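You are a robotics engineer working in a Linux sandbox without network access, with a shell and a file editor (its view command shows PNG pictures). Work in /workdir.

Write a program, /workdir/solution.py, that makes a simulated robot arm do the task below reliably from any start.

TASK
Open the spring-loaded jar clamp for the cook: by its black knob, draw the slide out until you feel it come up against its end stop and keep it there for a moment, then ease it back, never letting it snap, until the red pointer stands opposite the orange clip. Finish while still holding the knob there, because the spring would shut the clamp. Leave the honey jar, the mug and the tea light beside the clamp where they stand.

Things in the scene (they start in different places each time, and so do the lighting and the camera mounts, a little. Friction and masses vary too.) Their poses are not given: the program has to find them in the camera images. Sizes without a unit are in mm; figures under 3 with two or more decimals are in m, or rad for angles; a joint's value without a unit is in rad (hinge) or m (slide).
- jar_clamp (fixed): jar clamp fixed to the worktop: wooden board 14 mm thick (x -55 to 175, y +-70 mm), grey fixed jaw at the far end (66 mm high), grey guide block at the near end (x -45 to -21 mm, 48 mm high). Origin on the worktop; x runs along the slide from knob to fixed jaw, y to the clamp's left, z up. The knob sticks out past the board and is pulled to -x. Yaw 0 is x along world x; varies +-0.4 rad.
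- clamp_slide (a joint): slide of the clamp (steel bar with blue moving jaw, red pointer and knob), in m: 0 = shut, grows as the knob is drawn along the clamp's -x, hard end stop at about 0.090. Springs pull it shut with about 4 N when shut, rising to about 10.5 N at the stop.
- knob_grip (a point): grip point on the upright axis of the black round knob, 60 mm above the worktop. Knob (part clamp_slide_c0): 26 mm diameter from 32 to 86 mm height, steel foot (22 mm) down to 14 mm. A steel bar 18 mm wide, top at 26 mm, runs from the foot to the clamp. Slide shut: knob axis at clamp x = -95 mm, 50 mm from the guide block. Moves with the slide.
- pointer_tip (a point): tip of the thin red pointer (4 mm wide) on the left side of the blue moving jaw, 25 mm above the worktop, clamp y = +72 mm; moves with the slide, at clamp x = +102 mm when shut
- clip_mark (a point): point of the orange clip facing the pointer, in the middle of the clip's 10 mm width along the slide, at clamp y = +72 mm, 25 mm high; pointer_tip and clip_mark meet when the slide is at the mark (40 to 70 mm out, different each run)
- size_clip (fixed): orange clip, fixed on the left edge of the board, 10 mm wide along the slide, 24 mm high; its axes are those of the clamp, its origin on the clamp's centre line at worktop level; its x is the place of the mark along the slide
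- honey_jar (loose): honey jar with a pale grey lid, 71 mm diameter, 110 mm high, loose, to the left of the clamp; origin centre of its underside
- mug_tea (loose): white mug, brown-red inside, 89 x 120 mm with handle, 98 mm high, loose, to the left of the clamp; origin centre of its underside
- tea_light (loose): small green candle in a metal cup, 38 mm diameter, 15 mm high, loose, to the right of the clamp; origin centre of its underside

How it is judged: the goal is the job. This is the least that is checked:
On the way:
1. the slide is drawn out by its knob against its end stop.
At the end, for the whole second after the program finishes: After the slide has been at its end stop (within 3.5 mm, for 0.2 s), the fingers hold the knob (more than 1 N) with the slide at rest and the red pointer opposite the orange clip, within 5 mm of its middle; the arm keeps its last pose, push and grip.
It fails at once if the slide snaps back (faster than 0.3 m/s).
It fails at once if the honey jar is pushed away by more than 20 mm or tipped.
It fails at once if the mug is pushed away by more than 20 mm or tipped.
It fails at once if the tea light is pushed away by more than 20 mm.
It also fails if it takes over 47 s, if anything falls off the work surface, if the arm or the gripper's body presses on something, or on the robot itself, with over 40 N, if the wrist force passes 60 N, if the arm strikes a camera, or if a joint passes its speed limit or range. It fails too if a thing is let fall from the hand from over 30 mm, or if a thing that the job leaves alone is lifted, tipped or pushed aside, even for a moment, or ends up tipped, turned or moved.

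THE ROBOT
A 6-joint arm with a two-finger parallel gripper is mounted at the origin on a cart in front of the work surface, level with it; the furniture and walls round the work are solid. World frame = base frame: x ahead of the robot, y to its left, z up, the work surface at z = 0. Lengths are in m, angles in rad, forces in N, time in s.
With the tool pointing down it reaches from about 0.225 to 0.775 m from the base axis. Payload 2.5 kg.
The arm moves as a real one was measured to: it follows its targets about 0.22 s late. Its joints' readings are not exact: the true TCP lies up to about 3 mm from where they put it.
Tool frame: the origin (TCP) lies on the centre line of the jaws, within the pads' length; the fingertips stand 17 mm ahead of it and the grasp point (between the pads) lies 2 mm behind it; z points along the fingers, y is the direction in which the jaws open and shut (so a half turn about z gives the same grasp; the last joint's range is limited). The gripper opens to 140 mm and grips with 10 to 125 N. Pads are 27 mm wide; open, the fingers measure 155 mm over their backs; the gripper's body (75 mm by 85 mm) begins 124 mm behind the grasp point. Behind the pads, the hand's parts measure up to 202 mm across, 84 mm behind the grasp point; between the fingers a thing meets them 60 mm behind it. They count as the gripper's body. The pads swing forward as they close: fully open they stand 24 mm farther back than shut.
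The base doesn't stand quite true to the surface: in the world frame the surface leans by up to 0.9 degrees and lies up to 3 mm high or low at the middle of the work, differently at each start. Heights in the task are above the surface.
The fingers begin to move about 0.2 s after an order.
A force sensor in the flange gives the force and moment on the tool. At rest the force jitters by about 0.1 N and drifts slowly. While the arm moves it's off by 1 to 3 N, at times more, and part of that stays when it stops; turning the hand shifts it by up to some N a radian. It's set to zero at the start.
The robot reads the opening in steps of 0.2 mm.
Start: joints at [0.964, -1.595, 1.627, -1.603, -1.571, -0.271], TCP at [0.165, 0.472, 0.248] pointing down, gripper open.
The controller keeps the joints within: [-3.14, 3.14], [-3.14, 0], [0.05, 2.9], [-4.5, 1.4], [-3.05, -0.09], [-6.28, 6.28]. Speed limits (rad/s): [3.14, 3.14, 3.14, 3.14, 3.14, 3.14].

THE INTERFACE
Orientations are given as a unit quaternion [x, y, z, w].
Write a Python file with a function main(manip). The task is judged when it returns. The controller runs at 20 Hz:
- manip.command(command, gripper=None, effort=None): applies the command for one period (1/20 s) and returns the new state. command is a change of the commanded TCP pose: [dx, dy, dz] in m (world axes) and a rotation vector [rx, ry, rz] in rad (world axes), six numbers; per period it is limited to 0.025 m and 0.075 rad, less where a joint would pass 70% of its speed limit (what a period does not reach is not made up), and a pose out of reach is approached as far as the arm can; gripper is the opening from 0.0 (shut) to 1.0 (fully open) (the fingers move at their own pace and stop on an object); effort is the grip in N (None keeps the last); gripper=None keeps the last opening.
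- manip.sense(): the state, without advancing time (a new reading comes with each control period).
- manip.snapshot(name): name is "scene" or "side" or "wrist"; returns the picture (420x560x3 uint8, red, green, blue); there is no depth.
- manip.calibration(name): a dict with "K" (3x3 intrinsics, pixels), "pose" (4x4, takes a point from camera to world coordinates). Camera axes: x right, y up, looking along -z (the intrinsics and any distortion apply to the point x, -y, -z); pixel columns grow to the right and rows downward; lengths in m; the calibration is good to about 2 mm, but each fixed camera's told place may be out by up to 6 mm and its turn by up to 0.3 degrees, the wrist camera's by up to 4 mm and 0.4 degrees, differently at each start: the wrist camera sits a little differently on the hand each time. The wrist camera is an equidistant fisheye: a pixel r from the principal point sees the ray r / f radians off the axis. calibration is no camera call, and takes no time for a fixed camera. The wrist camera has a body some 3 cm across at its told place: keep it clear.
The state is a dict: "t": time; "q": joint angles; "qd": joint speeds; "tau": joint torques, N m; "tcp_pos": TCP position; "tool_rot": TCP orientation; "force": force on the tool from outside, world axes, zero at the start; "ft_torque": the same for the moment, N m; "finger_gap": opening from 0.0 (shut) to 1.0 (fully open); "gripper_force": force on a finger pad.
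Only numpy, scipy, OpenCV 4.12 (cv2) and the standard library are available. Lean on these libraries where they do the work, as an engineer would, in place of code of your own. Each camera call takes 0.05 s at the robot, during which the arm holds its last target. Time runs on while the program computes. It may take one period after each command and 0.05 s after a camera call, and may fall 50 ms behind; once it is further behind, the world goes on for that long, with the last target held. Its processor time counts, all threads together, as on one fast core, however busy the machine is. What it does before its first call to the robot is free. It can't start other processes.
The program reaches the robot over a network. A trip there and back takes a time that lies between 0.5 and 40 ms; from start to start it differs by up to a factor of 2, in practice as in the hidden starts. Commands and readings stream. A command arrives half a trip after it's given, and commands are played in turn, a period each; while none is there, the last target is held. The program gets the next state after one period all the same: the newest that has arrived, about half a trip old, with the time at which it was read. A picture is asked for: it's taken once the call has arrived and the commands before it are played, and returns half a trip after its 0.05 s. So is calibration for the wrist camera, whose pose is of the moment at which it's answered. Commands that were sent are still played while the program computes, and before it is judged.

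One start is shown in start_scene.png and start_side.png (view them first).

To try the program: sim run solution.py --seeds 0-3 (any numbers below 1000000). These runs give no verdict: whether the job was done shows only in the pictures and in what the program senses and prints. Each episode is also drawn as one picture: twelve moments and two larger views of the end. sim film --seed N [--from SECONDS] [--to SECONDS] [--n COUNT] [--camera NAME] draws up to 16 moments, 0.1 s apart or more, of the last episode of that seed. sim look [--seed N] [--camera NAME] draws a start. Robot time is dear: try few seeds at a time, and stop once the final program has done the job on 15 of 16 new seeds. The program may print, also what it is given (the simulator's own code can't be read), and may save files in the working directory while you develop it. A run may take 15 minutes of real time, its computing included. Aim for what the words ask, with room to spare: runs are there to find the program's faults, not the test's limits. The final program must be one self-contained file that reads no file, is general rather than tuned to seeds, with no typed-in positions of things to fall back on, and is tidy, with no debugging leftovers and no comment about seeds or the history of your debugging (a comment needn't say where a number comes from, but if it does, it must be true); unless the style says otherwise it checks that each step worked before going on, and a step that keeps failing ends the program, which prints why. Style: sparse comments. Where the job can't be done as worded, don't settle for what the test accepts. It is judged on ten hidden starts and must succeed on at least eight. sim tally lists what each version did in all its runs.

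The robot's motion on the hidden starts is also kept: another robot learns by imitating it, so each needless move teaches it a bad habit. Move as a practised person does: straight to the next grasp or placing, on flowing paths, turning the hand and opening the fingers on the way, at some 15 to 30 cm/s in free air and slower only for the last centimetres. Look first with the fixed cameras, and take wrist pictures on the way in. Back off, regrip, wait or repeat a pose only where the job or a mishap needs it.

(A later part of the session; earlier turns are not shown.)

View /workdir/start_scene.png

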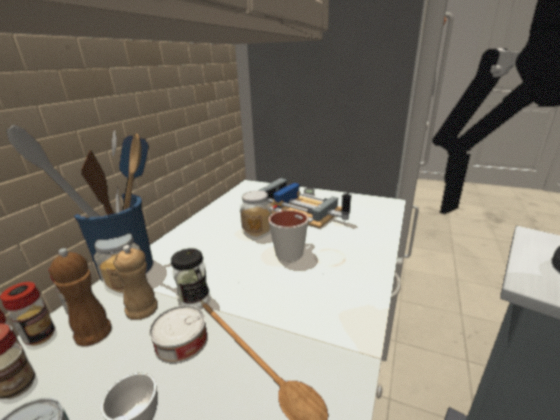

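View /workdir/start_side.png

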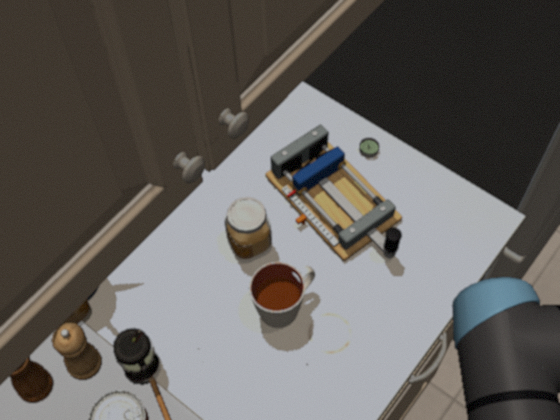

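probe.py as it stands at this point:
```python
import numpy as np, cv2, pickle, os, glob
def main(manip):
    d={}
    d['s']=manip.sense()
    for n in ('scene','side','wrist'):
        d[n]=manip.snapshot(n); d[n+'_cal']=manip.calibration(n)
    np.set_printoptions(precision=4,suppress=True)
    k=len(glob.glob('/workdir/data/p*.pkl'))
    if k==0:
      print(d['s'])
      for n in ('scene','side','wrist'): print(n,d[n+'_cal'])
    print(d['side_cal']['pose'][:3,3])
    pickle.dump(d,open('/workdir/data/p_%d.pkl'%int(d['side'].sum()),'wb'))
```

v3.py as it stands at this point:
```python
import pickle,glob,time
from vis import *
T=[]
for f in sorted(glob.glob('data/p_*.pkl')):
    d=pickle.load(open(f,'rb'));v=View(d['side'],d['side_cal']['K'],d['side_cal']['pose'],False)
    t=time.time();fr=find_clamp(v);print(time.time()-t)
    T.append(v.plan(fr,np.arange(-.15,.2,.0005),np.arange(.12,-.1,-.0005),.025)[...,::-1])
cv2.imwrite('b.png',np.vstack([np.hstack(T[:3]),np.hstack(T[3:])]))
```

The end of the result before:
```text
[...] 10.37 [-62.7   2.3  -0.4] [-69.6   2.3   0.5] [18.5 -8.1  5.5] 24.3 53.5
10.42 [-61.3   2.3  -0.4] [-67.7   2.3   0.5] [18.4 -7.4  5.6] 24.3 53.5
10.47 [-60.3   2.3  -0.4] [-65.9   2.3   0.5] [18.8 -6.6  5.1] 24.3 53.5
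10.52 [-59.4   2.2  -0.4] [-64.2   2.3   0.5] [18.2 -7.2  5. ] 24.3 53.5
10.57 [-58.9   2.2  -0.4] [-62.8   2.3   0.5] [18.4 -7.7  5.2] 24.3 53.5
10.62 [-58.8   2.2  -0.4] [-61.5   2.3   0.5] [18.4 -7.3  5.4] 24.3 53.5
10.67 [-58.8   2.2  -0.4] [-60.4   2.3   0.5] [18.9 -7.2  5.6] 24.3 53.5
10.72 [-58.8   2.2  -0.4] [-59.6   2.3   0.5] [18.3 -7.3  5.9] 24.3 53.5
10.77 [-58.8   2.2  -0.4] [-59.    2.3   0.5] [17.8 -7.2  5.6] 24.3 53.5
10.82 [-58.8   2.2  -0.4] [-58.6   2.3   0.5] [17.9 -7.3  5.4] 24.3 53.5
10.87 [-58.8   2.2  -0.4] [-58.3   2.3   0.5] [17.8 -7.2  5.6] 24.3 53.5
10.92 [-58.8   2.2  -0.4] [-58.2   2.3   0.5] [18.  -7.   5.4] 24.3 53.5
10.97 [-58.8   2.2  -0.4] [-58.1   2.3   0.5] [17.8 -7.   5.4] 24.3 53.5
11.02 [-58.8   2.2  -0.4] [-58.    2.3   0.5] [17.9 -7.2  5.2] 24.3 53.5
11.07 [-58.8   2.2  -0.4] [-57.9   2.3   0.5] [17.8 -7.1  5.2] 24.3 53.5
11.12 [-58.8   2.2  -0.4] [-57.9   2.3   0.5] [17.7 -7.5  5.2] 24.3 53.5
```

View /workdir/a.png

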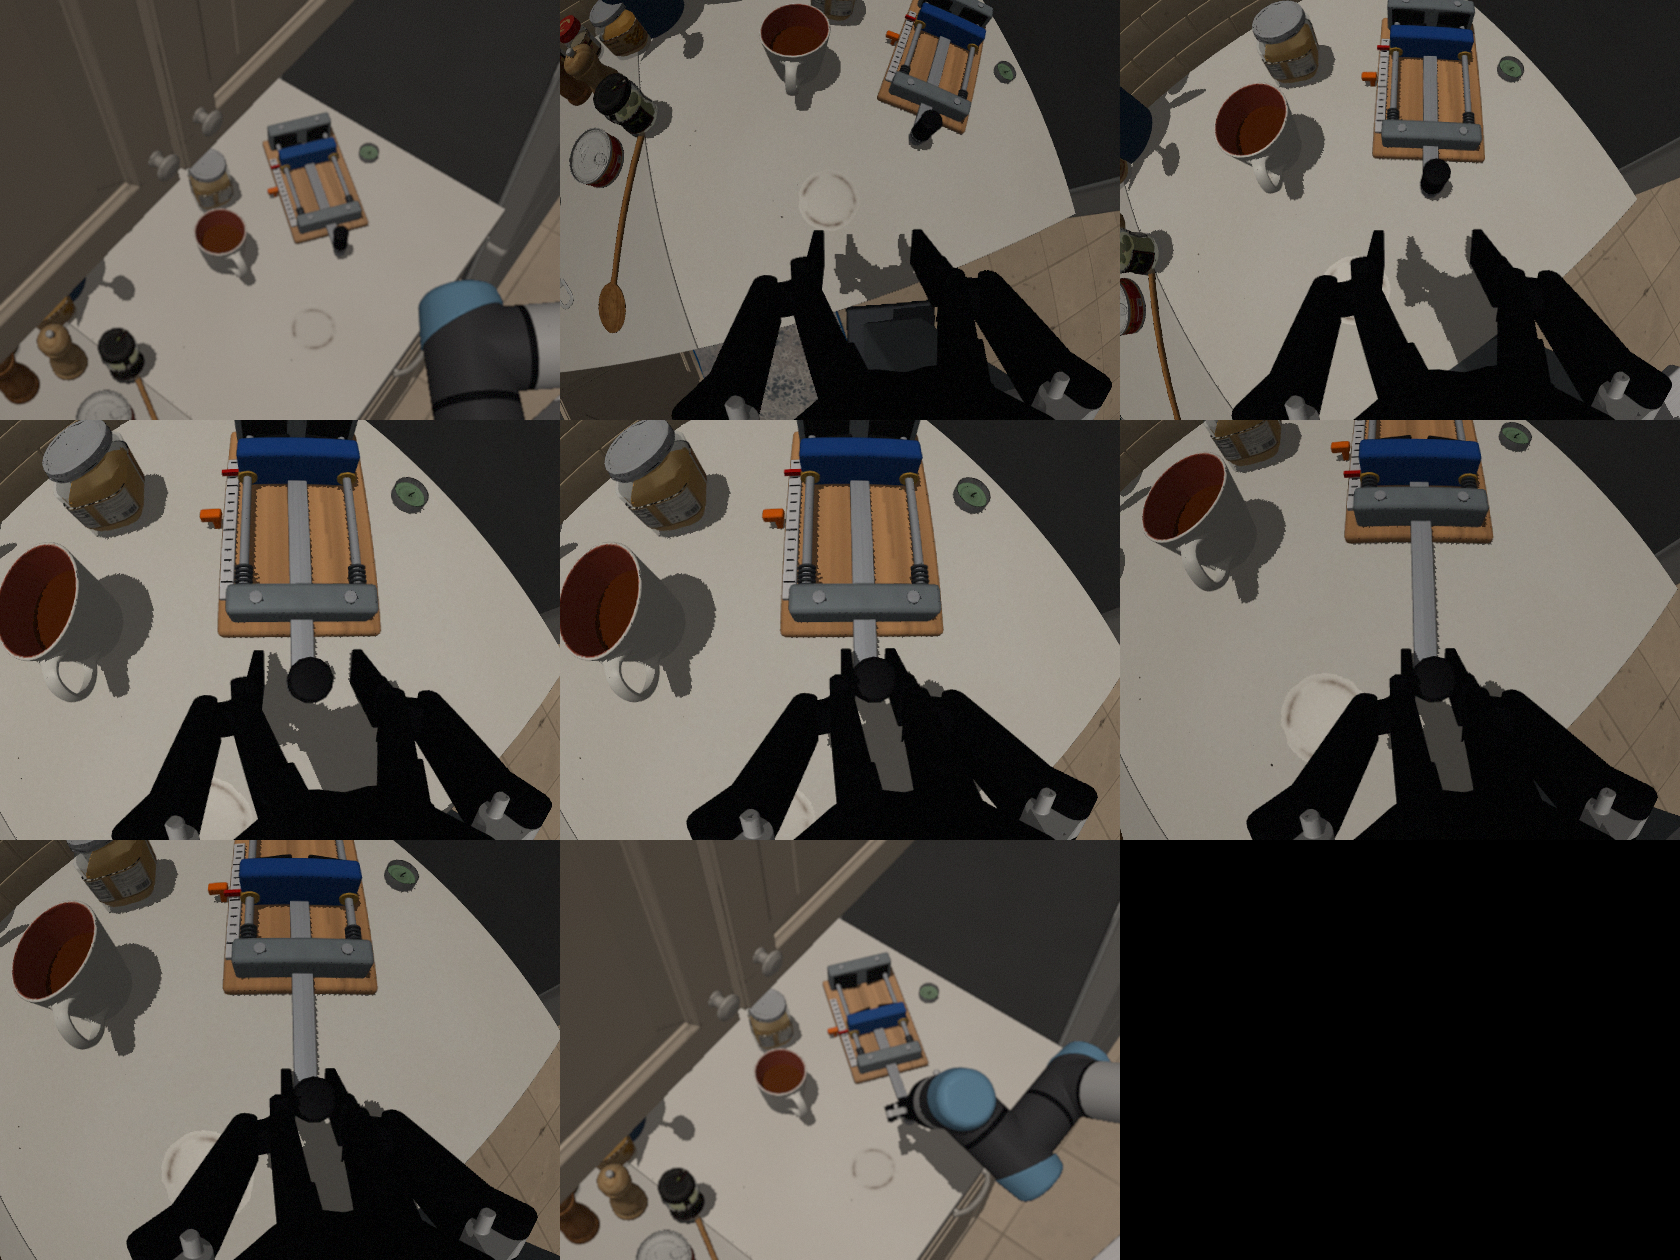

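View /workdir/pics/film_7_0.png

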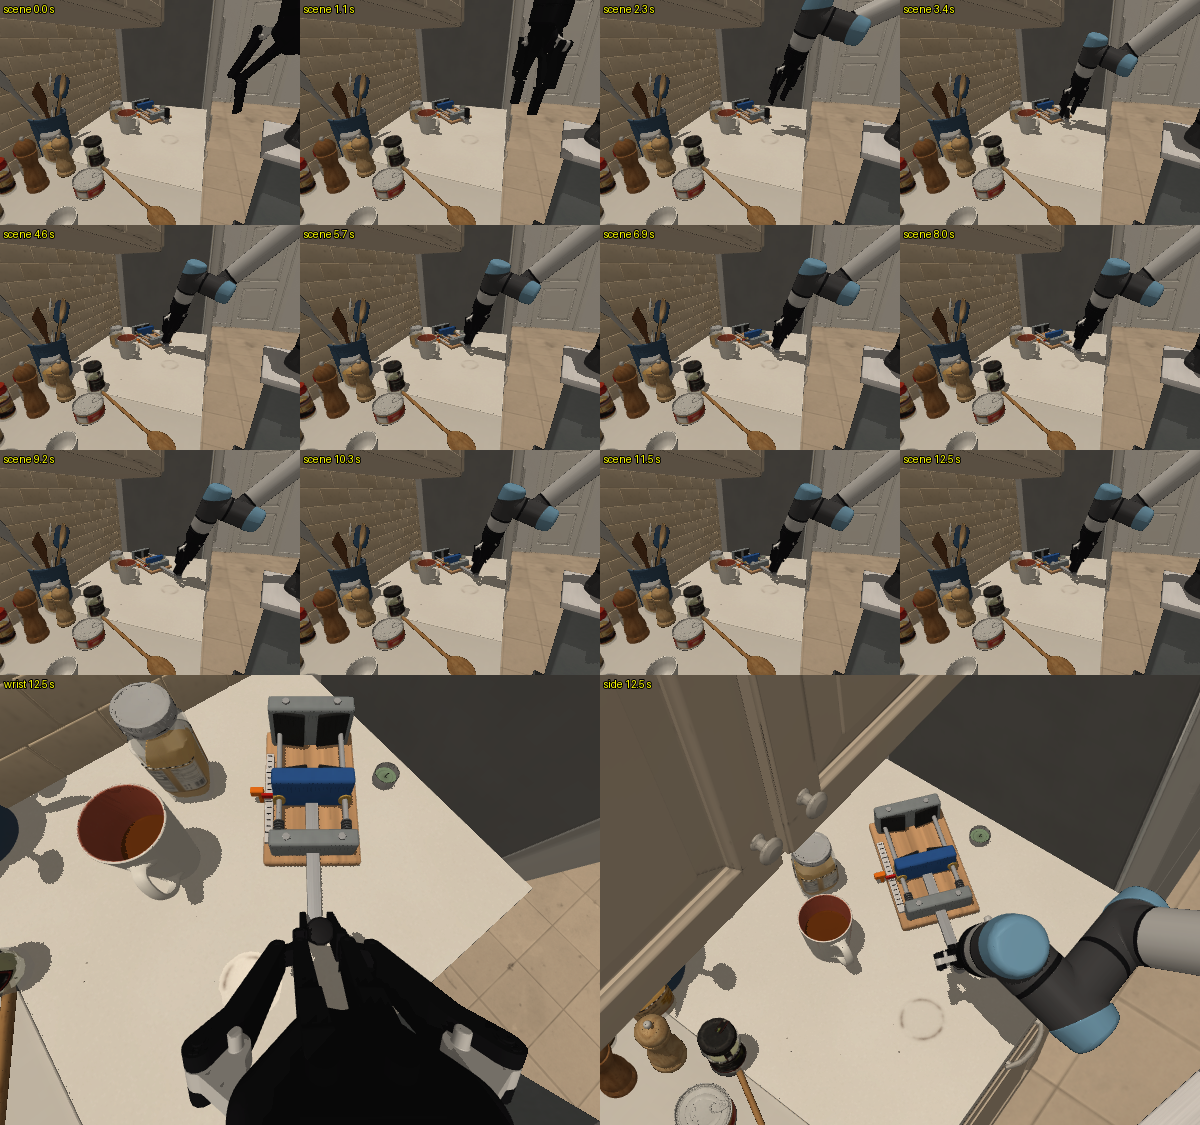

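```bash
cd /workdir; cat vis.py mot.py > tmpmod.py; cat > v4.py <<'E'
import pickle
from tmpmod import *
from scipy.spatial.transform import Slerp
np.set_printoptions(precision=4,suppress=True)
L=pickle.load(open('data/r_120509.pkl','rb'))
def H(s):
    h=np.eye(4);h[:3,:3]=Rotation.from_quat(s['tool_rot']).as_matrix();h[:3,3]=s['tcp_pos'];return h
M=np.linalg.inv(H(L['s0']))@L['wrist']['pose'];K=L['wrist']['K']
S={s['t']:s for s in [x[2] for x in L['st']]+[i[3] for i in L['im']]};ts=sorted(S)
sl=Slerp(ts,Rotation.from_quat([S[t]['tool_rot'] for t in ts]));P=np.array([S[t]['tcp_pos'] for t in ts])
fr=frame_from_knob(np.array([.5637,.1408]),-.378)
for n,im,a,b in L['im'][1:4]:
    for dt in (0,.02,.04,.06,.08):
        t=b['t']-dt;h=H({'tool_rot':sl(t).as_quat(),'tcp_pos':[np.interp(t,ts,c) for c in P.T]})
        v=View(im,K,h@M,True);print(a['t'],b['t'],dt,fr.to_local(find_knob(v,fr,np.array([KNOB_X,0]),.025,.0005)[0]),true_yaw(v,fr))
T=[];F=[]
for n,im,a,b in L['im'][2:]:
    v=View(im,K,H(b)@M,True) if n=='wrist' else View(im,L['side']['K'],L['side']['pose'],False)
    T.append(v.plan(fr,np.arange(-.01,.13,.0002),np.arange(.105,.045,-.0002),.025)[...,::-1])
for n,im,a,b in L['im'][1:4]:
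    v=View(im,K,M,True);F.append(cv2.resize(v.plan(Frame((0,0),0),np.arange(-.035,.035,.0002),np.arange(-.06,.06,.0002),.015)[...,::-1],None,fx=1,fy=1))
A=np.vstack([np.hstack(T[:3]),np.hstack(T[3:6])]);B=np.hstack(F);B=np.pad(B,((0,0),(0,A.shape[1]-B.shape[1]),(0,0)))
cv2.imwrite('b.png',np.vstack([A,B]))
E
python3 v4.py
```

View /workdir/b.png

```text
1.7917 1.85 0 [-0.085 -0.009  0.06 ] -0.426960840065008
1.7917 1.85 0.02 [-0.0885 -0.005   0.06  ] -0.4059926861068138
1.7917 1.85 0.04 [-0.093  -0.0005  0.06  ] -0.38499988567002785
1.7917 1.85 0.06 [-0.097  0.004  0.06 ] -0.3640009145591168
1.7917 1.85 0.08 [-0.1015  0.0085  0.06  ] -0.3370229505232121
2.3 2.35 0 [-0.0895 -0.0005  0.06  ] -0.38499988567002785
2.3 2.35 0.02 [-0.0915 -0.      0.06  ] -0.3819999786668714
2.3 2.35 0.04 [-0.094  0.001  0.06 ] -0.3730000416660416
2.3 2.35 0.06 [-0.0965  0.0015  0.06  ] -0.37000017066011326
2.3 2.35 0.08 [-0.099   0.0025  0.06  ] -0.36700044363445916
3.8 3.8583 0 [-0.095  0.     0.06 ] -0.3730000416660416
3.8 3.8583 0.02 [-0.095  0.     0.06 ] -0.3730000416660416
3.8 3.8583 0.04 [-0.095  0.     0.06 ] -0.3730000416660416
3.8 3.8583 0.06 [-0.095  0.     0.06 ] -0.3730000416660416
3.8 3.8583 0.08 [-0.095  0.     0.06 ] -0.3730000416660416
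```

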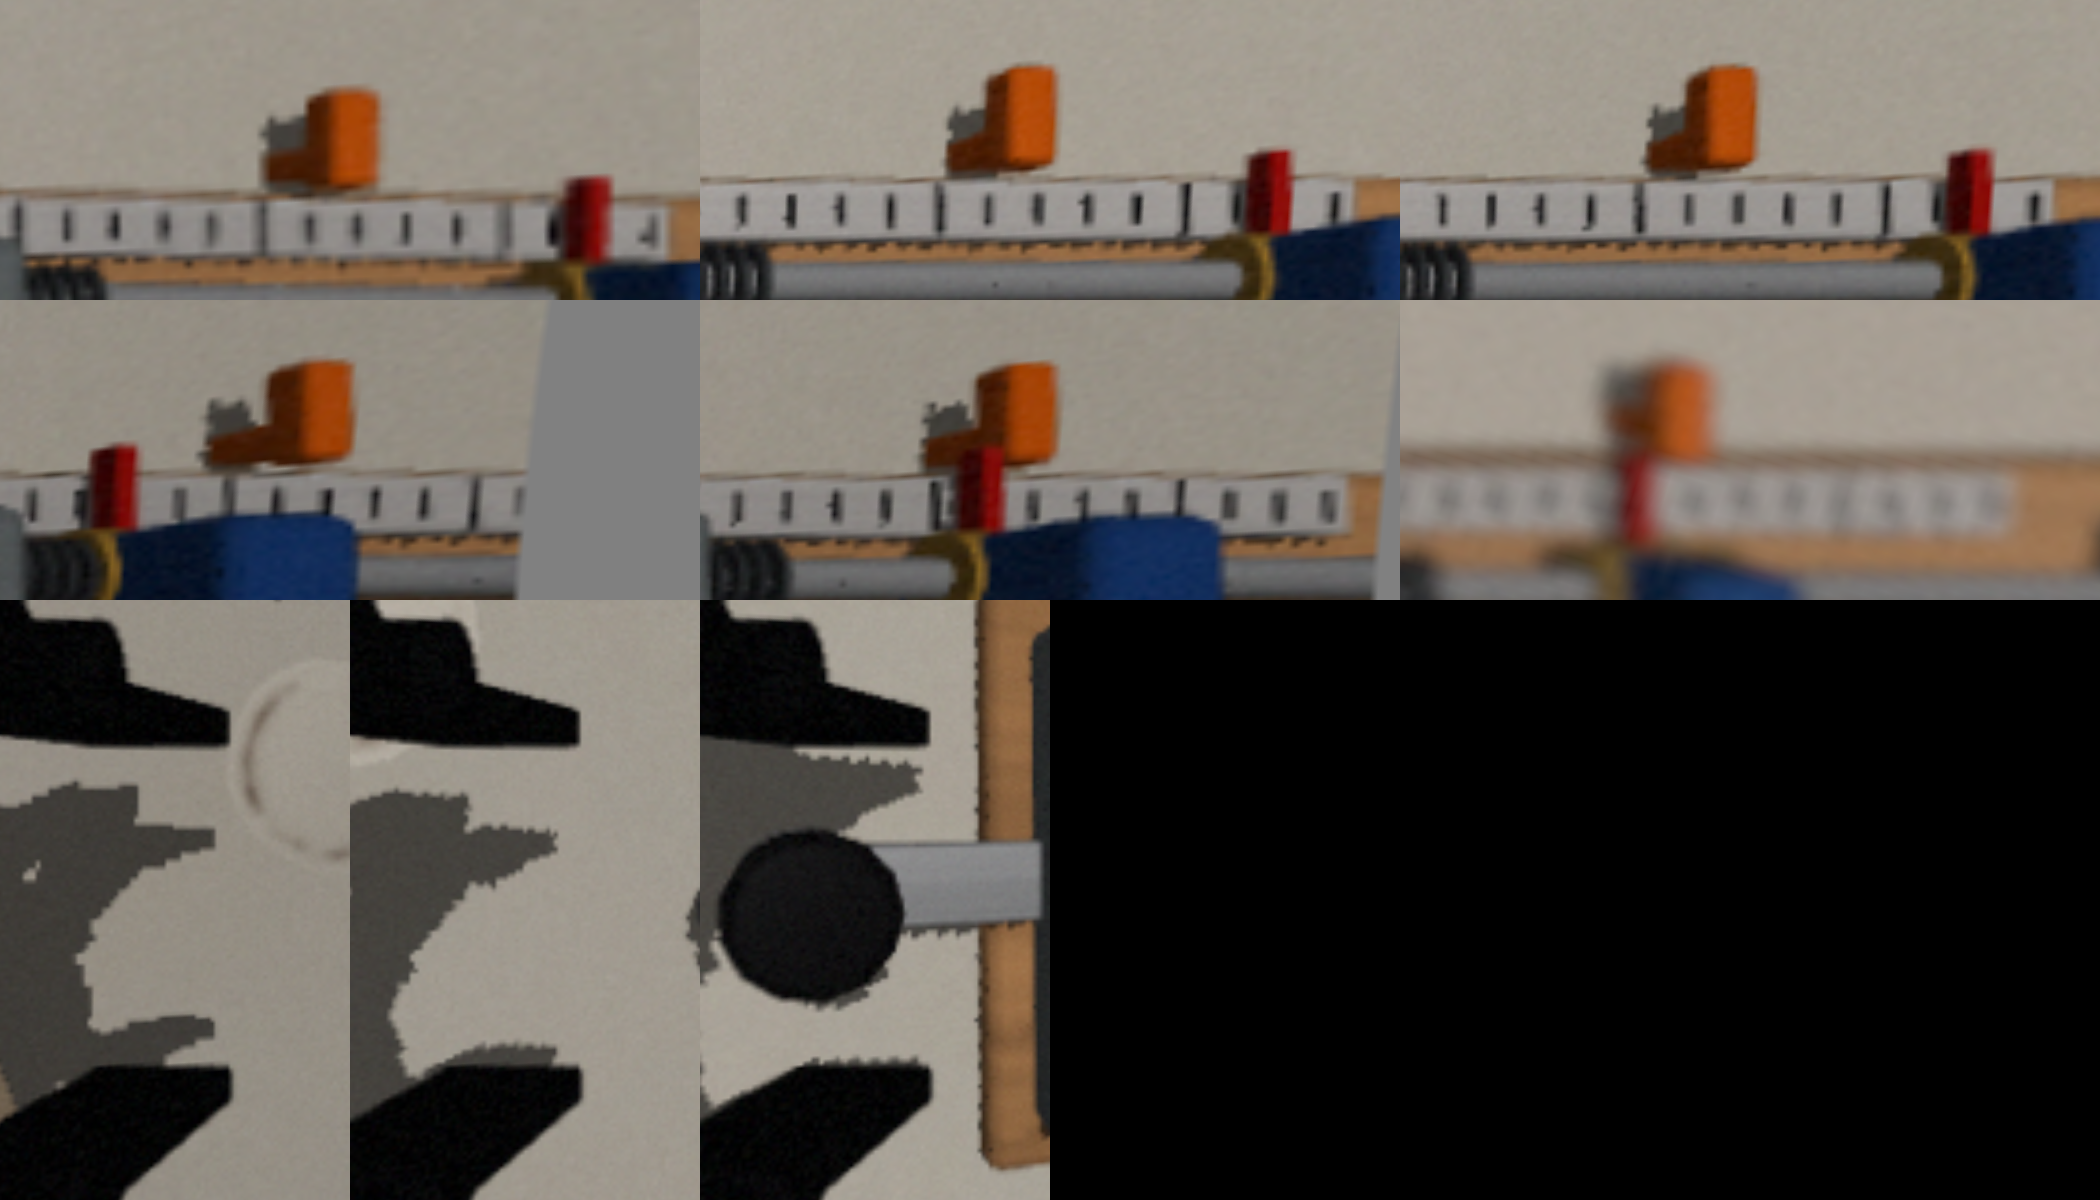

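```bash
cd /workdir; cat > solution.py <<'E'
"""Draw the jar clamp's slide to its end stop, ease it back to the clip and hold it there."""
import cv2
import numpy as np
from scipy.interpolate import BPoly
from scipy.spatial.transform import Rotation

DT = 0.05

# The clamp, in its own frame with the slide shut.
KNOB_X, KNOB_R, KNOB_LOW, KNOB_TOP, GRIP_Z = -0.095, 0.013, 0.032, 0.086, 0.060
JAW_X, JAW_Z = 0.105, 0.045
POINTER_Y, POINTER_Z = 0.065, 0.025
CLIP_Y, CLIP_TOP, CLIP_WIDTH = 0.081, 0.024, 0.010
STROKE = 0.090

# The tilt keeps the wrist back from the wall cupboard and the pointer in the wrist camera's view.
TILT = np.radians(25)
FULL_GAP, OPENING, TIP_Z = 0.140, 0.45, 0.015
SOFT_GRIP, FIRM_GRIP = 12, 45
GIVE = 0.00013  # m/s of yielding per N
FLEX = 0.0001  # m by which the arm falls short of its target per N


class Failure(Exception):
    pass


class Frame:
    def __init__(self, origin, yaw):
        self.origin, self.yaw = np.array([origin[0], origin[1], 0.0]), yaw
        self.axes = Rotation.from_euler("z", yaw).as_matrix()

    def to_world(self, p):
        return np.asarray(p) @ self.axes.T + self.origin

    def to_local(self, p):
        return (np.asarray(p) - self.origin) @ self.axes


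BASE = Frame((0, 0), 0)


class View:
    def __init__(self, image, K, pose, fisheye):
        self.image, self.K, self.pose, self.fisheye = image, K, pose, fisheye

    def plan(self, frame, xs, ys, z):
        """The picture resampled on the frame's plane at height z; columns are xs, rows are ys."""
        x, y = np.meshgrid(xs, ys)
        world = frame.to_world(np.dstack([x, y, np.full_like(x, z)]))
        ray = (world - self.pose[:3, 3]) @ self.pose[:3, :3] * [1, -1, -1]
        if self.fisheye:
            r = np.hypot(ray[..., 0], ray[..., 1]) + 1e-12
            scale = np.arctan2(r, ray[..., 2]) / r
        else:
            scale = 1 / ray[..., 2]
        u = self.K[0, 0] * ray[..., 0] * scale + self.K[0, 2]
        v = self.K[1, 1] * ray[..., 1] * scale + self.K[1, 2]
        return cv2.remap(self.image, u.astype("f4"), v.astype("f4"), cv2.INTER_LINEAR,
                         borderValue=(128, 128, 128))


def find_knob(view, frame, centre, reach, step):
    """The knob's place in the world, from its dark outline near a point of the frame, or None."""
    eye = frame.to_local(view.pose[:3, 3])
    shrink = (eye[2] - KNOB_TOP) / (eye[2] - KNOB_LOW)
    foot = (eye[:2] - centre) * (1 - shrink)
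    half = int((np.abs(foot).max() + KNOB_R + 0.005) / step)
    turn = np.linspace(0, 2 * np.pi, 48)
    ring = KNOB_R * np.c_[np.cos(turn), np.sin(turn)]
    outline = np.vstack([ring, ring * shrink + foot]) / step + half
    shape = np.zeros((2 * half + 1,) * 2, "u1")
    cv2.fillConvexPoly(shape, cv2.convexHull(np.round(outline * 16).astype("i4")), 255, shift=4)
    disc = cv2.getStructuringElement(cv2.MORPH_ELLIPSE, (2 * round(0.004 / step) + 1,) * 2)
    inside, rim = (shape > 0).astype("f4"), (cv2.dilate(shape, disc) > shape).astype("f4")

    n = half + round(reach / step)
    grid = np.arange(-n, n + 1) * step
    patch = view.plan(frame, centre[0] + grid, centre[1] + grid, KNOB_TOP)
    light = np.log(patch.max(axis=2).astype("f4") + 30)
    match = cv2.matchTemplate(light, rim / rim.sum() - inside / inside.sum(), cv2.TM_CCORR)
    _, contrast, _, (col, row) = cv2.minMaxLoc(match)
    if contrast < 0.3:
        return None
    return frame.to_world([centre[0] + grid[col + half], centre[1] + grid[row + half], 0])


def clamp_frame(view, knob, yaw):
    """The clamp's frame at this knob, turned until the bar, rods and scale run straight along it."""
    def at(angle):
        return Frame(knob[:2] - KNOB_X * np.array([np.cos(angle), np.sin(angle)]), angle)

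    xs, ys = np.arange(-0.005, 0.075, 0.001), np.arange(-0.075, 0.075, 0.001)
    edges = cv2.Sobel(view.plan(at(yaw), xs, ys, POINTER_Z).astype("f4"), -1, 0, 1)

    def sharpness(slope):
        shear = np.array([[1, 0, 0], [-slope, 1, slope * len(xs) / 2]])
        sheared = cv2.warpAffine(edges, shear, (len(xs), len(ys)), flags=cv2.INTER_CUBIC)
        return np.square(cv2.reduce(sheared, 1, cv2.REDUCE_AVG)).sum()

    return at(yaw + np.arctan(max(np.arange(-0.09, 0.09, 0.003), key=sharpness)))


def find_clamp(view):
    """The clamp's frame, from a long blue jaw with a dark knob in line with it, or None."""
    step = 0.003
    xs, ys = np.arange(0.2, 1.05, step), np.arange(-0.6, 0.6, step)
    hsv = cv2.cvtColor(view.plan(BASE, xs, ys, JAW_Z), cv2.COLOR_RGB2HSV)
    blue = cv2.inRange(hsv, (100, 90, 30), (125, 255, 255))
    blue = cv2.morphologyEx(blue, cv2.MORPH_OPEN, np.ones((3, 3)))
    contours = cv2.findContours(blue, cv2.RETR_EXTERNAL, cv2.CHAIN_APPROX_NONE)[0]
    for contour in sorted(contours, key=cv2.contourArea, reverse=True):
        (col, row), size, angle = cv2.minAreaRect(contour)
        if not (0.06 < max(size) * step < 0.14 and 0.012 < min(size) * step < 0.065):
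            continue
        yaw = np.radians((angle + (180 if size[0] > size[1] else 90)) % 180 - 90)
        jaw = np.array([xs[0] + col * step, ys[0] + row * step])
        knob = find_knob(view, Frame(jaw, yaw), np.array([KNOB_X - JAW_X, 0]), 0.04, 0.001)
        if knob is None:
            continue
        along = jaw - knob[:2]
        if abs(np.hypot(*along) - (JAW_X - KNOB_X)) < 0.02:
            return clamp_frame(view, knob, np.arctan2(along[1], along[0]))
    return None


def run_around(mask, index):
    """First and last index of the run of True that holds the index."""
    gaps = np.r_[-1, np.flatnonzero(~mask), len(mask)]
    return gaps[gaps < index].max() + 1, gaps[gaps > index].min() - 1


def coloured_span(view, clamp, xs, y, z, weights):
    """Near and far edge of the patch of the weighted colour on a line along the clamp, or None."""
    band = view.plan(clamp, xs, y + np.linspace(-0.003, 0.003, 7), z)
    profile = band.mean(axis=0) @ weights
    profile -= np.median(profile)
    near, far = xs[list(run_around(profile > 0.45 * profile.max(), profile.argmax()))]
    return (near, far) if profile.max() > 20 and 0.002 < far - near < 0.03 else None


def read_scale(view, clamp):
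    """Places of the pointer and of the clip's middle along the clamp; None for one not seen."""
    pointer = coloured_span(view, clamp, np.arange(-0.005, 0.12, 0.0002), POINTER_Y, POINTER_Z, [1, -2, 1])
    clip = coloured_span(view, clamp, np.arange(0.005, 0.085, 0.0002), CLIP_Y, CLIP_TOP, [1, -1, 0])
    # The clip's near side shows in the picture, so only its far edge is that of its top.
    return pointer and sum(pointer) / 2, clip and clip[1] - CLIP_WIDTH / 2


def finger_offset(view, gap):
    """Tool y at which a view posed in the tool frame shows the middle of the open jaws, or None."""
    ys = np.arange(-0.045, 0.045, 0.0002)
    band = view.plan(BASE, np.linspace(-0.006, 0.004, 11), ys, TIP_Z)
    rise = np.gradient(np.log(band.max(axis=2).astype("f4") + 30).mean(axis=1))
    low = ys[np.argmax(rise * (np.abs(ys + gap / 2) < 0.008))]
    high = ys[np.argmin(rise * (np.abs(ys - gap / 2) < 0.008))]
    return (low + high) / 2 if abs(high - low - gap) < 0.004 else None


def hand_pose(state):
    pose = np.eye(4)
    pose[:3, :3] = Rotation.from_quat(state["tool_rot"]).as_matrix()
    pose[:3, 3] = state["tcp_pos"]
    return pose


def smooth(x):
    x = np.clip(x, 0, 1)
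    return x * x * (3 - 2 * x)


class Arm:
    """Keeps the commanded pose and the latest state."""

    def __init__(self, manip):
        self.manip = manip
        self.state = manip.sense()
        self.pos = np.array(self.state["tcp_pos"])
        self.rot = Rotation.from_quat(self.state["tool_rot"])
        wrist = manip.calibration("wrist")
        self.K, self.mount = wrist["K"], np.linalg.inv(hand_pose(self.state)) @ wrist["pose"]

    @property
    def gap(self):
        return self.state["finger_gap"] * FULL_GAP

    def step(self, pos=None, rot=None, **grip):
        pos = self.pos if pos is None else pos
        rot = self.rot if rot is None else rot
        change = np.r_[pos - self.pos, (rot * self.rot.inv()).as_rotvec()]
        self.state = self.manip.command(change, **grip)
        self.pos, self.rot = pos, rot

    def look(self, align=False):
        """A wrist view; with align, the camera's mount is first corrected from the open fingers."""
        before = self.state
        image = self.manip.snapshot("wrist")
        self.state = self.manip.sense()
        if align:
            offset = finger_offset(View(image, self.K, self.mount, True), self.gap)
            if offset is not None:
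                self.mount[1, 3] -= offset
        # The picture is one period older than the state that follows it.
        share = DT / max(self.state["t"] - before["t"], DT)
        pose = share * hand_pose(before) + (1 - share) * hand_pose(self.state)
        return View(image, self.K, pose @ self.mount, True)


def locate(manip):
    side = manip.calibration("side")
    for _ in range(3):
        clamp = find_clamp(View(manip.snapshot("side"), side["K"], side["pose"], False))
        if clamp is not None:
            return clamp
    raise Failure("the side camera does not show the clamp")


def grasp_pose(clamp):
    rot = Rotation.from_euler("ZYX", [clamp.yaw, -TILT, np.pi])
    return clamp.to_world([KNOB_X, 0, GRIP_Z]) + rot.apply([0, 0, 0.002]), rot


def reach(arm, clamp):
    """Sweep to the knob, corrected by a wrist picture on the way in; returns the corrected frame."""
    goal, rot = grasp_pose(clamp)
    back = rot.apply([0, 0, -1]) * min(0.2, np.linalg.norm(goal - arm.pos) / 2)
    points = np.array([arm.pos, (arm.pos + goal + back) / 2, goal + back, goal + back / 2, goal])
    curve = BPoly(points[:, None], [0, 1])(np.linspace(0, 1, 200))
    arc = np.r_[0, np.cumsum(np.linalg.norm(np.diff(curve, axis=0), axis=1))]
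    start, turn = arm.rot, (rot * arm.rot.inv()).as_rotvec()

    done = speed = 0.0
    seen_at, shift, twist, free_force = None, np.zeros(3), 0.0, None
    while done < arc[-1]:
        left = arc[-1] - done
        if seen_at is None and left < 0.07:
            view = arm.look(align=True)
            knob = find_knob(view, clamp, np.array([KNOB_X, 0]), 0.025, 0.0005)
            if knob is not None:
                seen = clamp_frame(view, knob, clamp.yaw)
                shift, twist = grasp_pose(seen)[0] - goal, seen.yaw - clamp.yaw
                clamp, seen_at, free_force = seen, done, arm.state["force"]
            elif left < 0.045:
                raise Failure("the wrist camera does not show the knob")
        if seen_at is not None and np.linalg.norm(arm.state["force"] - free_force) > 15:
            raise Failure("the hand met something on its way to the knob")
        speed = min(speed + 0.7 * DT, 0.28, 0.03 + 2.0 * left)
        done = min(done + speed * DT, arc[-1])
        blend = 0.0 if seen_at is None else smooth((done - seen_at) / 0.04)
        pos = np.array([np.interp(done, arc, c) for c in curve.T]) + shift * blend
        turned = Rotation.from_rotvec(turn * smooth(done / (0.75 * arc[-1]))) * start
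        arm.step(pos, Rotation.from_euler("z", twist * blend) * turned, gripper=OPENING)
    return clamp


class Slide:
    """Moves the hand along the slide while it yields to forces across it."""

    def __init__(self, arm, clamp):
        self.arm, self.clamp = arm, clamp
        self.shut = clamp.to_local(arm.pos)[0]
        self.zero = arm.state["force"]
        self.held = False

    @property
    def force(self):
        return (self.arm.state["force"] - self.zero) @ self.clamp.axes

    @property
    def out(self):
        return self.shut - self.clamp.to_local(self.arm.state["tcp_pos"])[0]

    @property
    def target(self):
        return self.shut - self.clamp.to_local(self.arm.pos)[0]

    def knob_in_hand(self):
        return abs(self.arm.gap - 2 * KNOB_R) < 0.005 and self.arm.state["gripper_force"] > 5

    def step(self, outward=0.0, **grip):
        force = self.force
        move = (force - np.clip(force, -1.5, 1.5)) * GIVE * DT
        move[0] = -outward
        self.arm.step(self.arm.pos + self.clamp.axes @ move, **grip)
        if self.held and not self.knob_in_hand():
            raise Failure("the knob slipped out of the fingers")

    def read(self, with_clip=True):
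        for _ in range(3):
            pointer, clip = read_scale(self.arm.look(), self.clamp)
            if pointer is not None and (clip is not None or not with_clip):
                return pointer, clip
        raise Failure("the wrist camera does not show the pointer and the clip")

    def grip(self):
        """Close softly, let the hand centre itself on the knob, then grip firmly."""
        arm = self.arm
        arm.step()
        for _ in range(4):
            arm.step(gripper=0.0, effort=SOFT_GRIP)
        self.zero = arm.state["force"]
        for _ in range(50):
            self.step()
            if self.knob_in_hand() and abs(self.force[1]) < 5 or arm.gap < KNOB_R:
                break
        if not self.knob_in_hand():
            return False
        for _ in range(20):
            self.step(gripper=0.0, effort=FIRM_GRIP)
            if arm.state["gripper_force"] > 0.7 * FIRM_GRIP:
                break
        self.held = self.knob_in_hand() and arm.state["gripper_force"] > 0.7 * FIRM_GRIP
        return self.held

    def lean_on_stop(self, spring):
        """Keep a light pull beyond the spring's for a moment; True if the slide stands against it."""
        pull = spring + 6
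        self.step(self.out + pull * FLEX - self.target)
        record = []
        for _ in range(16):
            self.step((pull - self.force[0]) * GIVE * DT)
            record.append((self.out, self.force[0]))
        outs, forces = np.transpose(record[-10:])
        return np.ptp(outs) < 0.0004 and forces.mean() > spring + 3

    def draw_to_stop(self):
        speed, pulls = 0.0, []
        while self.out < STROKE + 0.012:
            speed = min(speed + 0.25 * DT, np.clip(3 * (STROKE - 0.001 - self.target), 0.005, 0.07))
            self.step(speed * DT)
            pulls.append(self.force[0])
            if self.out > STROKE - 0.012:
                spring = np.median(pulls[-12:])
                if pulls[-1] > spring + 2.5 and self.lean_on_stop(spring):
                    return
            if self.force[0] > 25:
                self.step(self.out - self.target)
                raise Failure(f"the slide jams {self.out * 1000:.0f} mm out")
        raise Failure("no end stop was felt")

    def glide(self, distance):
        steps = int(np.ceil((0.4 + abs(distance) / 0.04) / DT))
        for share in np.diff(smooth(np.linspace(0, 1, steps + 1))):
            self.step(distance * share)
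        for _ in range(7):
            self.step()

    def ease_to_clip(self, distance):
        self.glide(self.out - distance + 8 * FLEX - self.target)
        for _ in range(4):
            pointer, clip = self.read()
            if abs(pointer - clip) < 0.0015:
                return pointer - clip
            self.glide(pointer - clip)
        raise Failure("the pointer does not settle opposite the clip")


def take_knob(arm, clamp):
    for attempt in range(3):
        if attempt:
            for _ in range(10):
                arm.step(gripper=OPENING)
            for share in np.diff(smooth(np.linspace(0, 1, 17))):
                arm.step(arm.pos + arm.rot.apply([0, 0, -0.11 * share]))
        clamp = reach(arm, clamp)
        slide = Slide(arm, clamp)
        if slide.grip():
            return slide
    raise Failure("the fingers do not get hold of the knob")


def open_clamp(manip):
    arm = Arm(manip)
    slide = take_knob(arm, locate(manip))
    shut, clip = slide.read()
    slide.draw_to_stop()
    pointer, _ = slide.read(with_clip=False)
    if abs(shut - pointer - slide.out) > 0.006:
        raise Failure("the slide did not follow the hand")
    error = slide.ease_to_clip(clip - pointer)
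    print(f"End stop felt at {(shut - pointer) * 1000:.1f} mm; holding at {slide.out * 1000:.1f} mm, "
          f"pointer {error * 1000:+.1f} mm from the clip's middle.")


def main(manip):
    try:
        open_clamp(manip)
    except Failure as failure:
        print(f"Stopped: {failure}.")
E
cat > v5.py <<'E'
import pickle,sys,glob,time
from solution import *
np.set_printoptions(precision=4,suppress=True)
for f in sorted(glob.glob('data/p_*.pkl')):
    d=pickle.load(open(f,'rb'));v=View(d['side'],d['side_cal']['K'],d['side_cal']['pose'],False)
    fr=find_clamp(v);print(fr.to_world([KNOB_X,0,0]),fr.yaw,read_scale(v,fr))
L=pickle.load(open('data/r_120509.pkl','rb'))
M=np.linalg.inv(hand_pose(L['s0']))@L['wrist']['pose'];K=L['wrist']['K']
n,im,a,b=L['im'][2]
t=time.time()
o=finger_offset(View(im,K,M,True),.063);print(o);M[1,3]-=o
v=View(im,K,hand_pose(a)@M,True);fr=Frame((.65,.113),-.385)
fr=clamp_frame(v,find_knob(v,fr,np.array([KNOB_X,0]),.025,.0005),fr.yaw);print(time.time()-t,fr.to_world([KNOB_X,0,0]),fr.yaw)
for n,im,a,b in L['im'][2:-1]: print(read_scale(View(im,K,hand_pose(a)@M,True),fr), fr.to_local(a['tcp_pos']))
E
python3 v5.py
```

```text
[0.5283 0.0939 0.    ] 0.06118599370053679 (np.float64(0.10479999999999981), np.float64(0.03519999999999994))
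[0.5759 0.1695 0.    ] -0.3281379588411424 (np.float64(0.1025999999999998), np.float64(0.049399999999999916))
[0.557  0.1478 0.    ] -0.38073470550528093 (np.float64(0.1033999999999998), np.float64(0.0561999999999999))
[0.5652 0.193  0.    ] -0.16732238722068055 (np.float64(0.10469999999999981), np.float64(0.03459999999999994))
[0.5563 0.158  0.    ] 0.3649025850821734 (np.float64(0.10159999999999982), np.float64(0.04019999999999993))
[0.5481 0.1499 0.    ] -0.3259740506749692 (np.float64(0.10419999999999982), np.float64(0.05039999999999992))
0.0011999999999997221
0.026941299438476562 [0.5642 0.1435 0.    ] -0.3730005759502386
(np.float64(0.10579999999999981), np.float64(0.057199999999999904)) [-0.1772  0.0133  0.1659]
(np.float64(0.1065999999999998), np.float64(0.05759999999999991)) [-0.0882 -0.0033  0.0584]
(np.float64(0.1066999999999998), np.float64(0.05759999999999991)) [-0.0883 -0.001   0.0586]
(np.float64(0.015699999999999964), np.float64(0.057199999999999904)) [-0.179   0.0004  0.0585]
(np.float64(0.048999999999999905), np.float64(0.0577999999999999)) [-0.1459 -0.0002  0.0587]
```

```bash
cd /workdir; cat > pr.py <<'E'


def main(manip):
    import pickle
    arm = Arm(manip); clamp = locate(manip); out = []
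    rot = Rotation.from_euler("ZYX", [clamp.yaw, -np.radians(45), np.pi])
    for x, n in ((-0.12, 45), (-0.02, 12), (0.1, 14)):
        p0, r0 = arm.pos, arm.rot; g = clamp.to_world([x, 0, 0.14]); turn = (rot * r0.inv()).as_rotvec()
        for s in smooth(np.linspace(0, 1, n + 1)[1:]):
            arm.step(p0 + (g - p0) * s, Rotation.from_rotvec(turn * s) * r0, gripper=0.45)
        for _ in range(12): arm.step()
        v = arm.look(); out.append((v.image, v.K, v.pose))
    pickle.dump((out, clamp.origin, clamp.yaw), open('/workdir/data/tri.pkl', 'wb'))
E
cat solution.py pr.py > probe.py; sim run probe.py --seeds 0
cat > v6.py <<'E'
import pickle
from solution import *
out,o,y=pickle.load(open('data/tri.pkl','rb'));fr=Frame(o,y)
T=[]
for im,K,P in out:
    v=View(im,K,P,True);e=fr.to_local(P[:3,3])
    k=find_knob(v,fr,np.array([KNOB_X,0]),.025,.0005)
    if not T: fr=clamp_frame(v,k,y);e=fr.to_local(P[:3,3])
    xs=np.arange(.02,.13,.0001)
    p=np.array(coloured_span(v,fr,xs,POINTER_Y,.025,[1,-2,1]));c=np.array(coloured_span(v,fr,xs,CLIP_Y,.025,[1,-1,0]))
    print('tan',((p.mean()-e[0])/(e[2]-.025)).round(3),((c[1]-e[0])/(e[2]-.025)).round(3),p*1e3,c*1e3)
    T.append(v.plan(fr,np.arange(.02,.13,.0001),np.arange(.1,.05,-.0001),.025)[...,::-1])
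cv2.imwrite('b.png',np.vstack(T))
E
python3 v6.py
```

View /workdir/b.png

```text
seed 0: ran (6.87 s)
  peaks (forces smoothed over 0.04 s; joint_speed as a share of its limit): {'wrist_N': 1.03, 'joint_speed': 0.32}
seed 0 drawn, picture: /workdir/pics/film_8_0.png
1 run
tan 1.014 0.874 [102.4 108.8] [47.7 61. ]
tan 0.696 0.56 [101.1 107.2] [48.7 60.9]
Traceback (most recent call last):
  File "/workdir/v6.py", line 11, in <module>
    print('tan',((p.mean()-e[0])/(e[2]-.025)).round(3),((c[1]-e[0])/(e[2]-.025)).round(3),p*1e3,c*1e3)
                  ~~~~~~^^
TypeError: unsupported operand type(s) for /: 'NoneType' and 'int'
```

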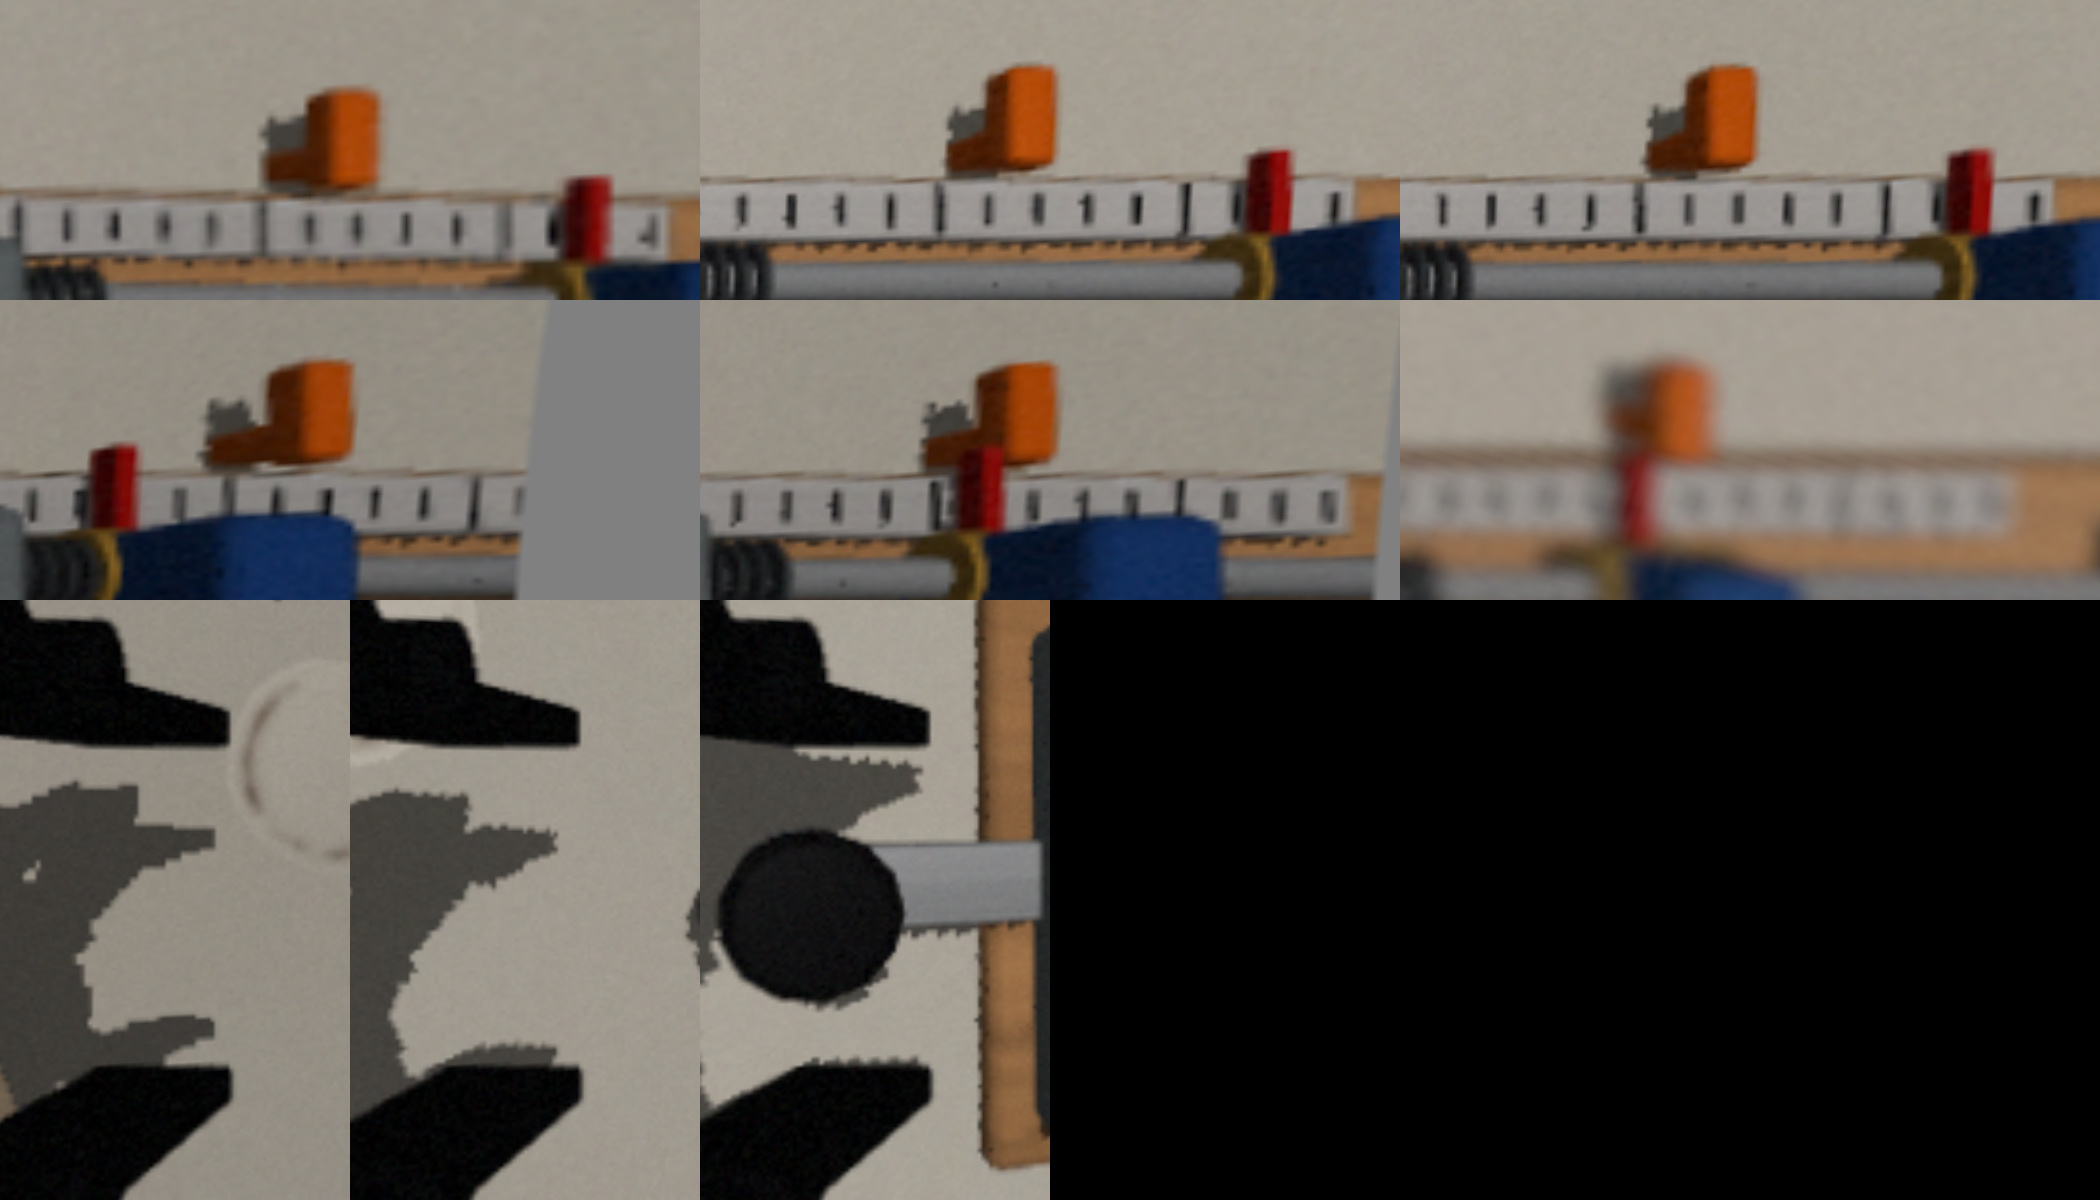

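```bash
cd /workdir; python3 - <<'E'
import pickle
from solution import *
out,o,y=pickle.load(open('data/tri.pkl','rb'));fr=Frame(o,y)
T=[];I=[]
for im,K,P in out:
    v=View(im,K,P,True)
    if not T: fr=clamp_frame(v,find_knob(v,fr,np.array([KNOB_X,0]),.025,.0005),y)
    e=fr.to_local(P[:3,3]);xs=np.arange(.02,.13,.0001)
    print(e,[coloured_span(v,fr,xs,yy,.025,[1,-2,1]) for yy in (.065,.069)],coloured_span(v,fr,xs,CLIP_Y,.025,[1,-1,0]))
    T.append(np.hstack([cv2.resize(v.plan(fr,np.arange(.02,.13,.0001),np.arange(.1,.05,-.0001),.025),(924,420)),im])[...,::-1])
cv2.imwrite('b.png',np.vstack(T))
E
```

View /workdir/b.png

```text
[-0.21716488  0.02221604  0.34320911] [(np.float64(0.1023999999999995), np.float64(0.10879999999999947)), (np.float64(0.10249999999999951), np.float64(0.10879999999999947))] (np.float64(0.04769999999999983), np.float64(0.06099999999999975))
[-0.11728577  0.02128193  0.34318429] [(np.float64(0.10109999999999951), np.float64(0.10719999999999948)), (np.float64(0.1013999999999995), np.float64(0.10719999999999948))] (np.float64(0.04869999999999983), np.float64(0.06089999999999976))
[0.00270963 0.02019734 0.34317447] [None, (np.float64(0.04849999999999983), np.float64(0.060199999999999754))] (np.float64(0.050499999999999816), np.float64(0.06029999999999976))
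```

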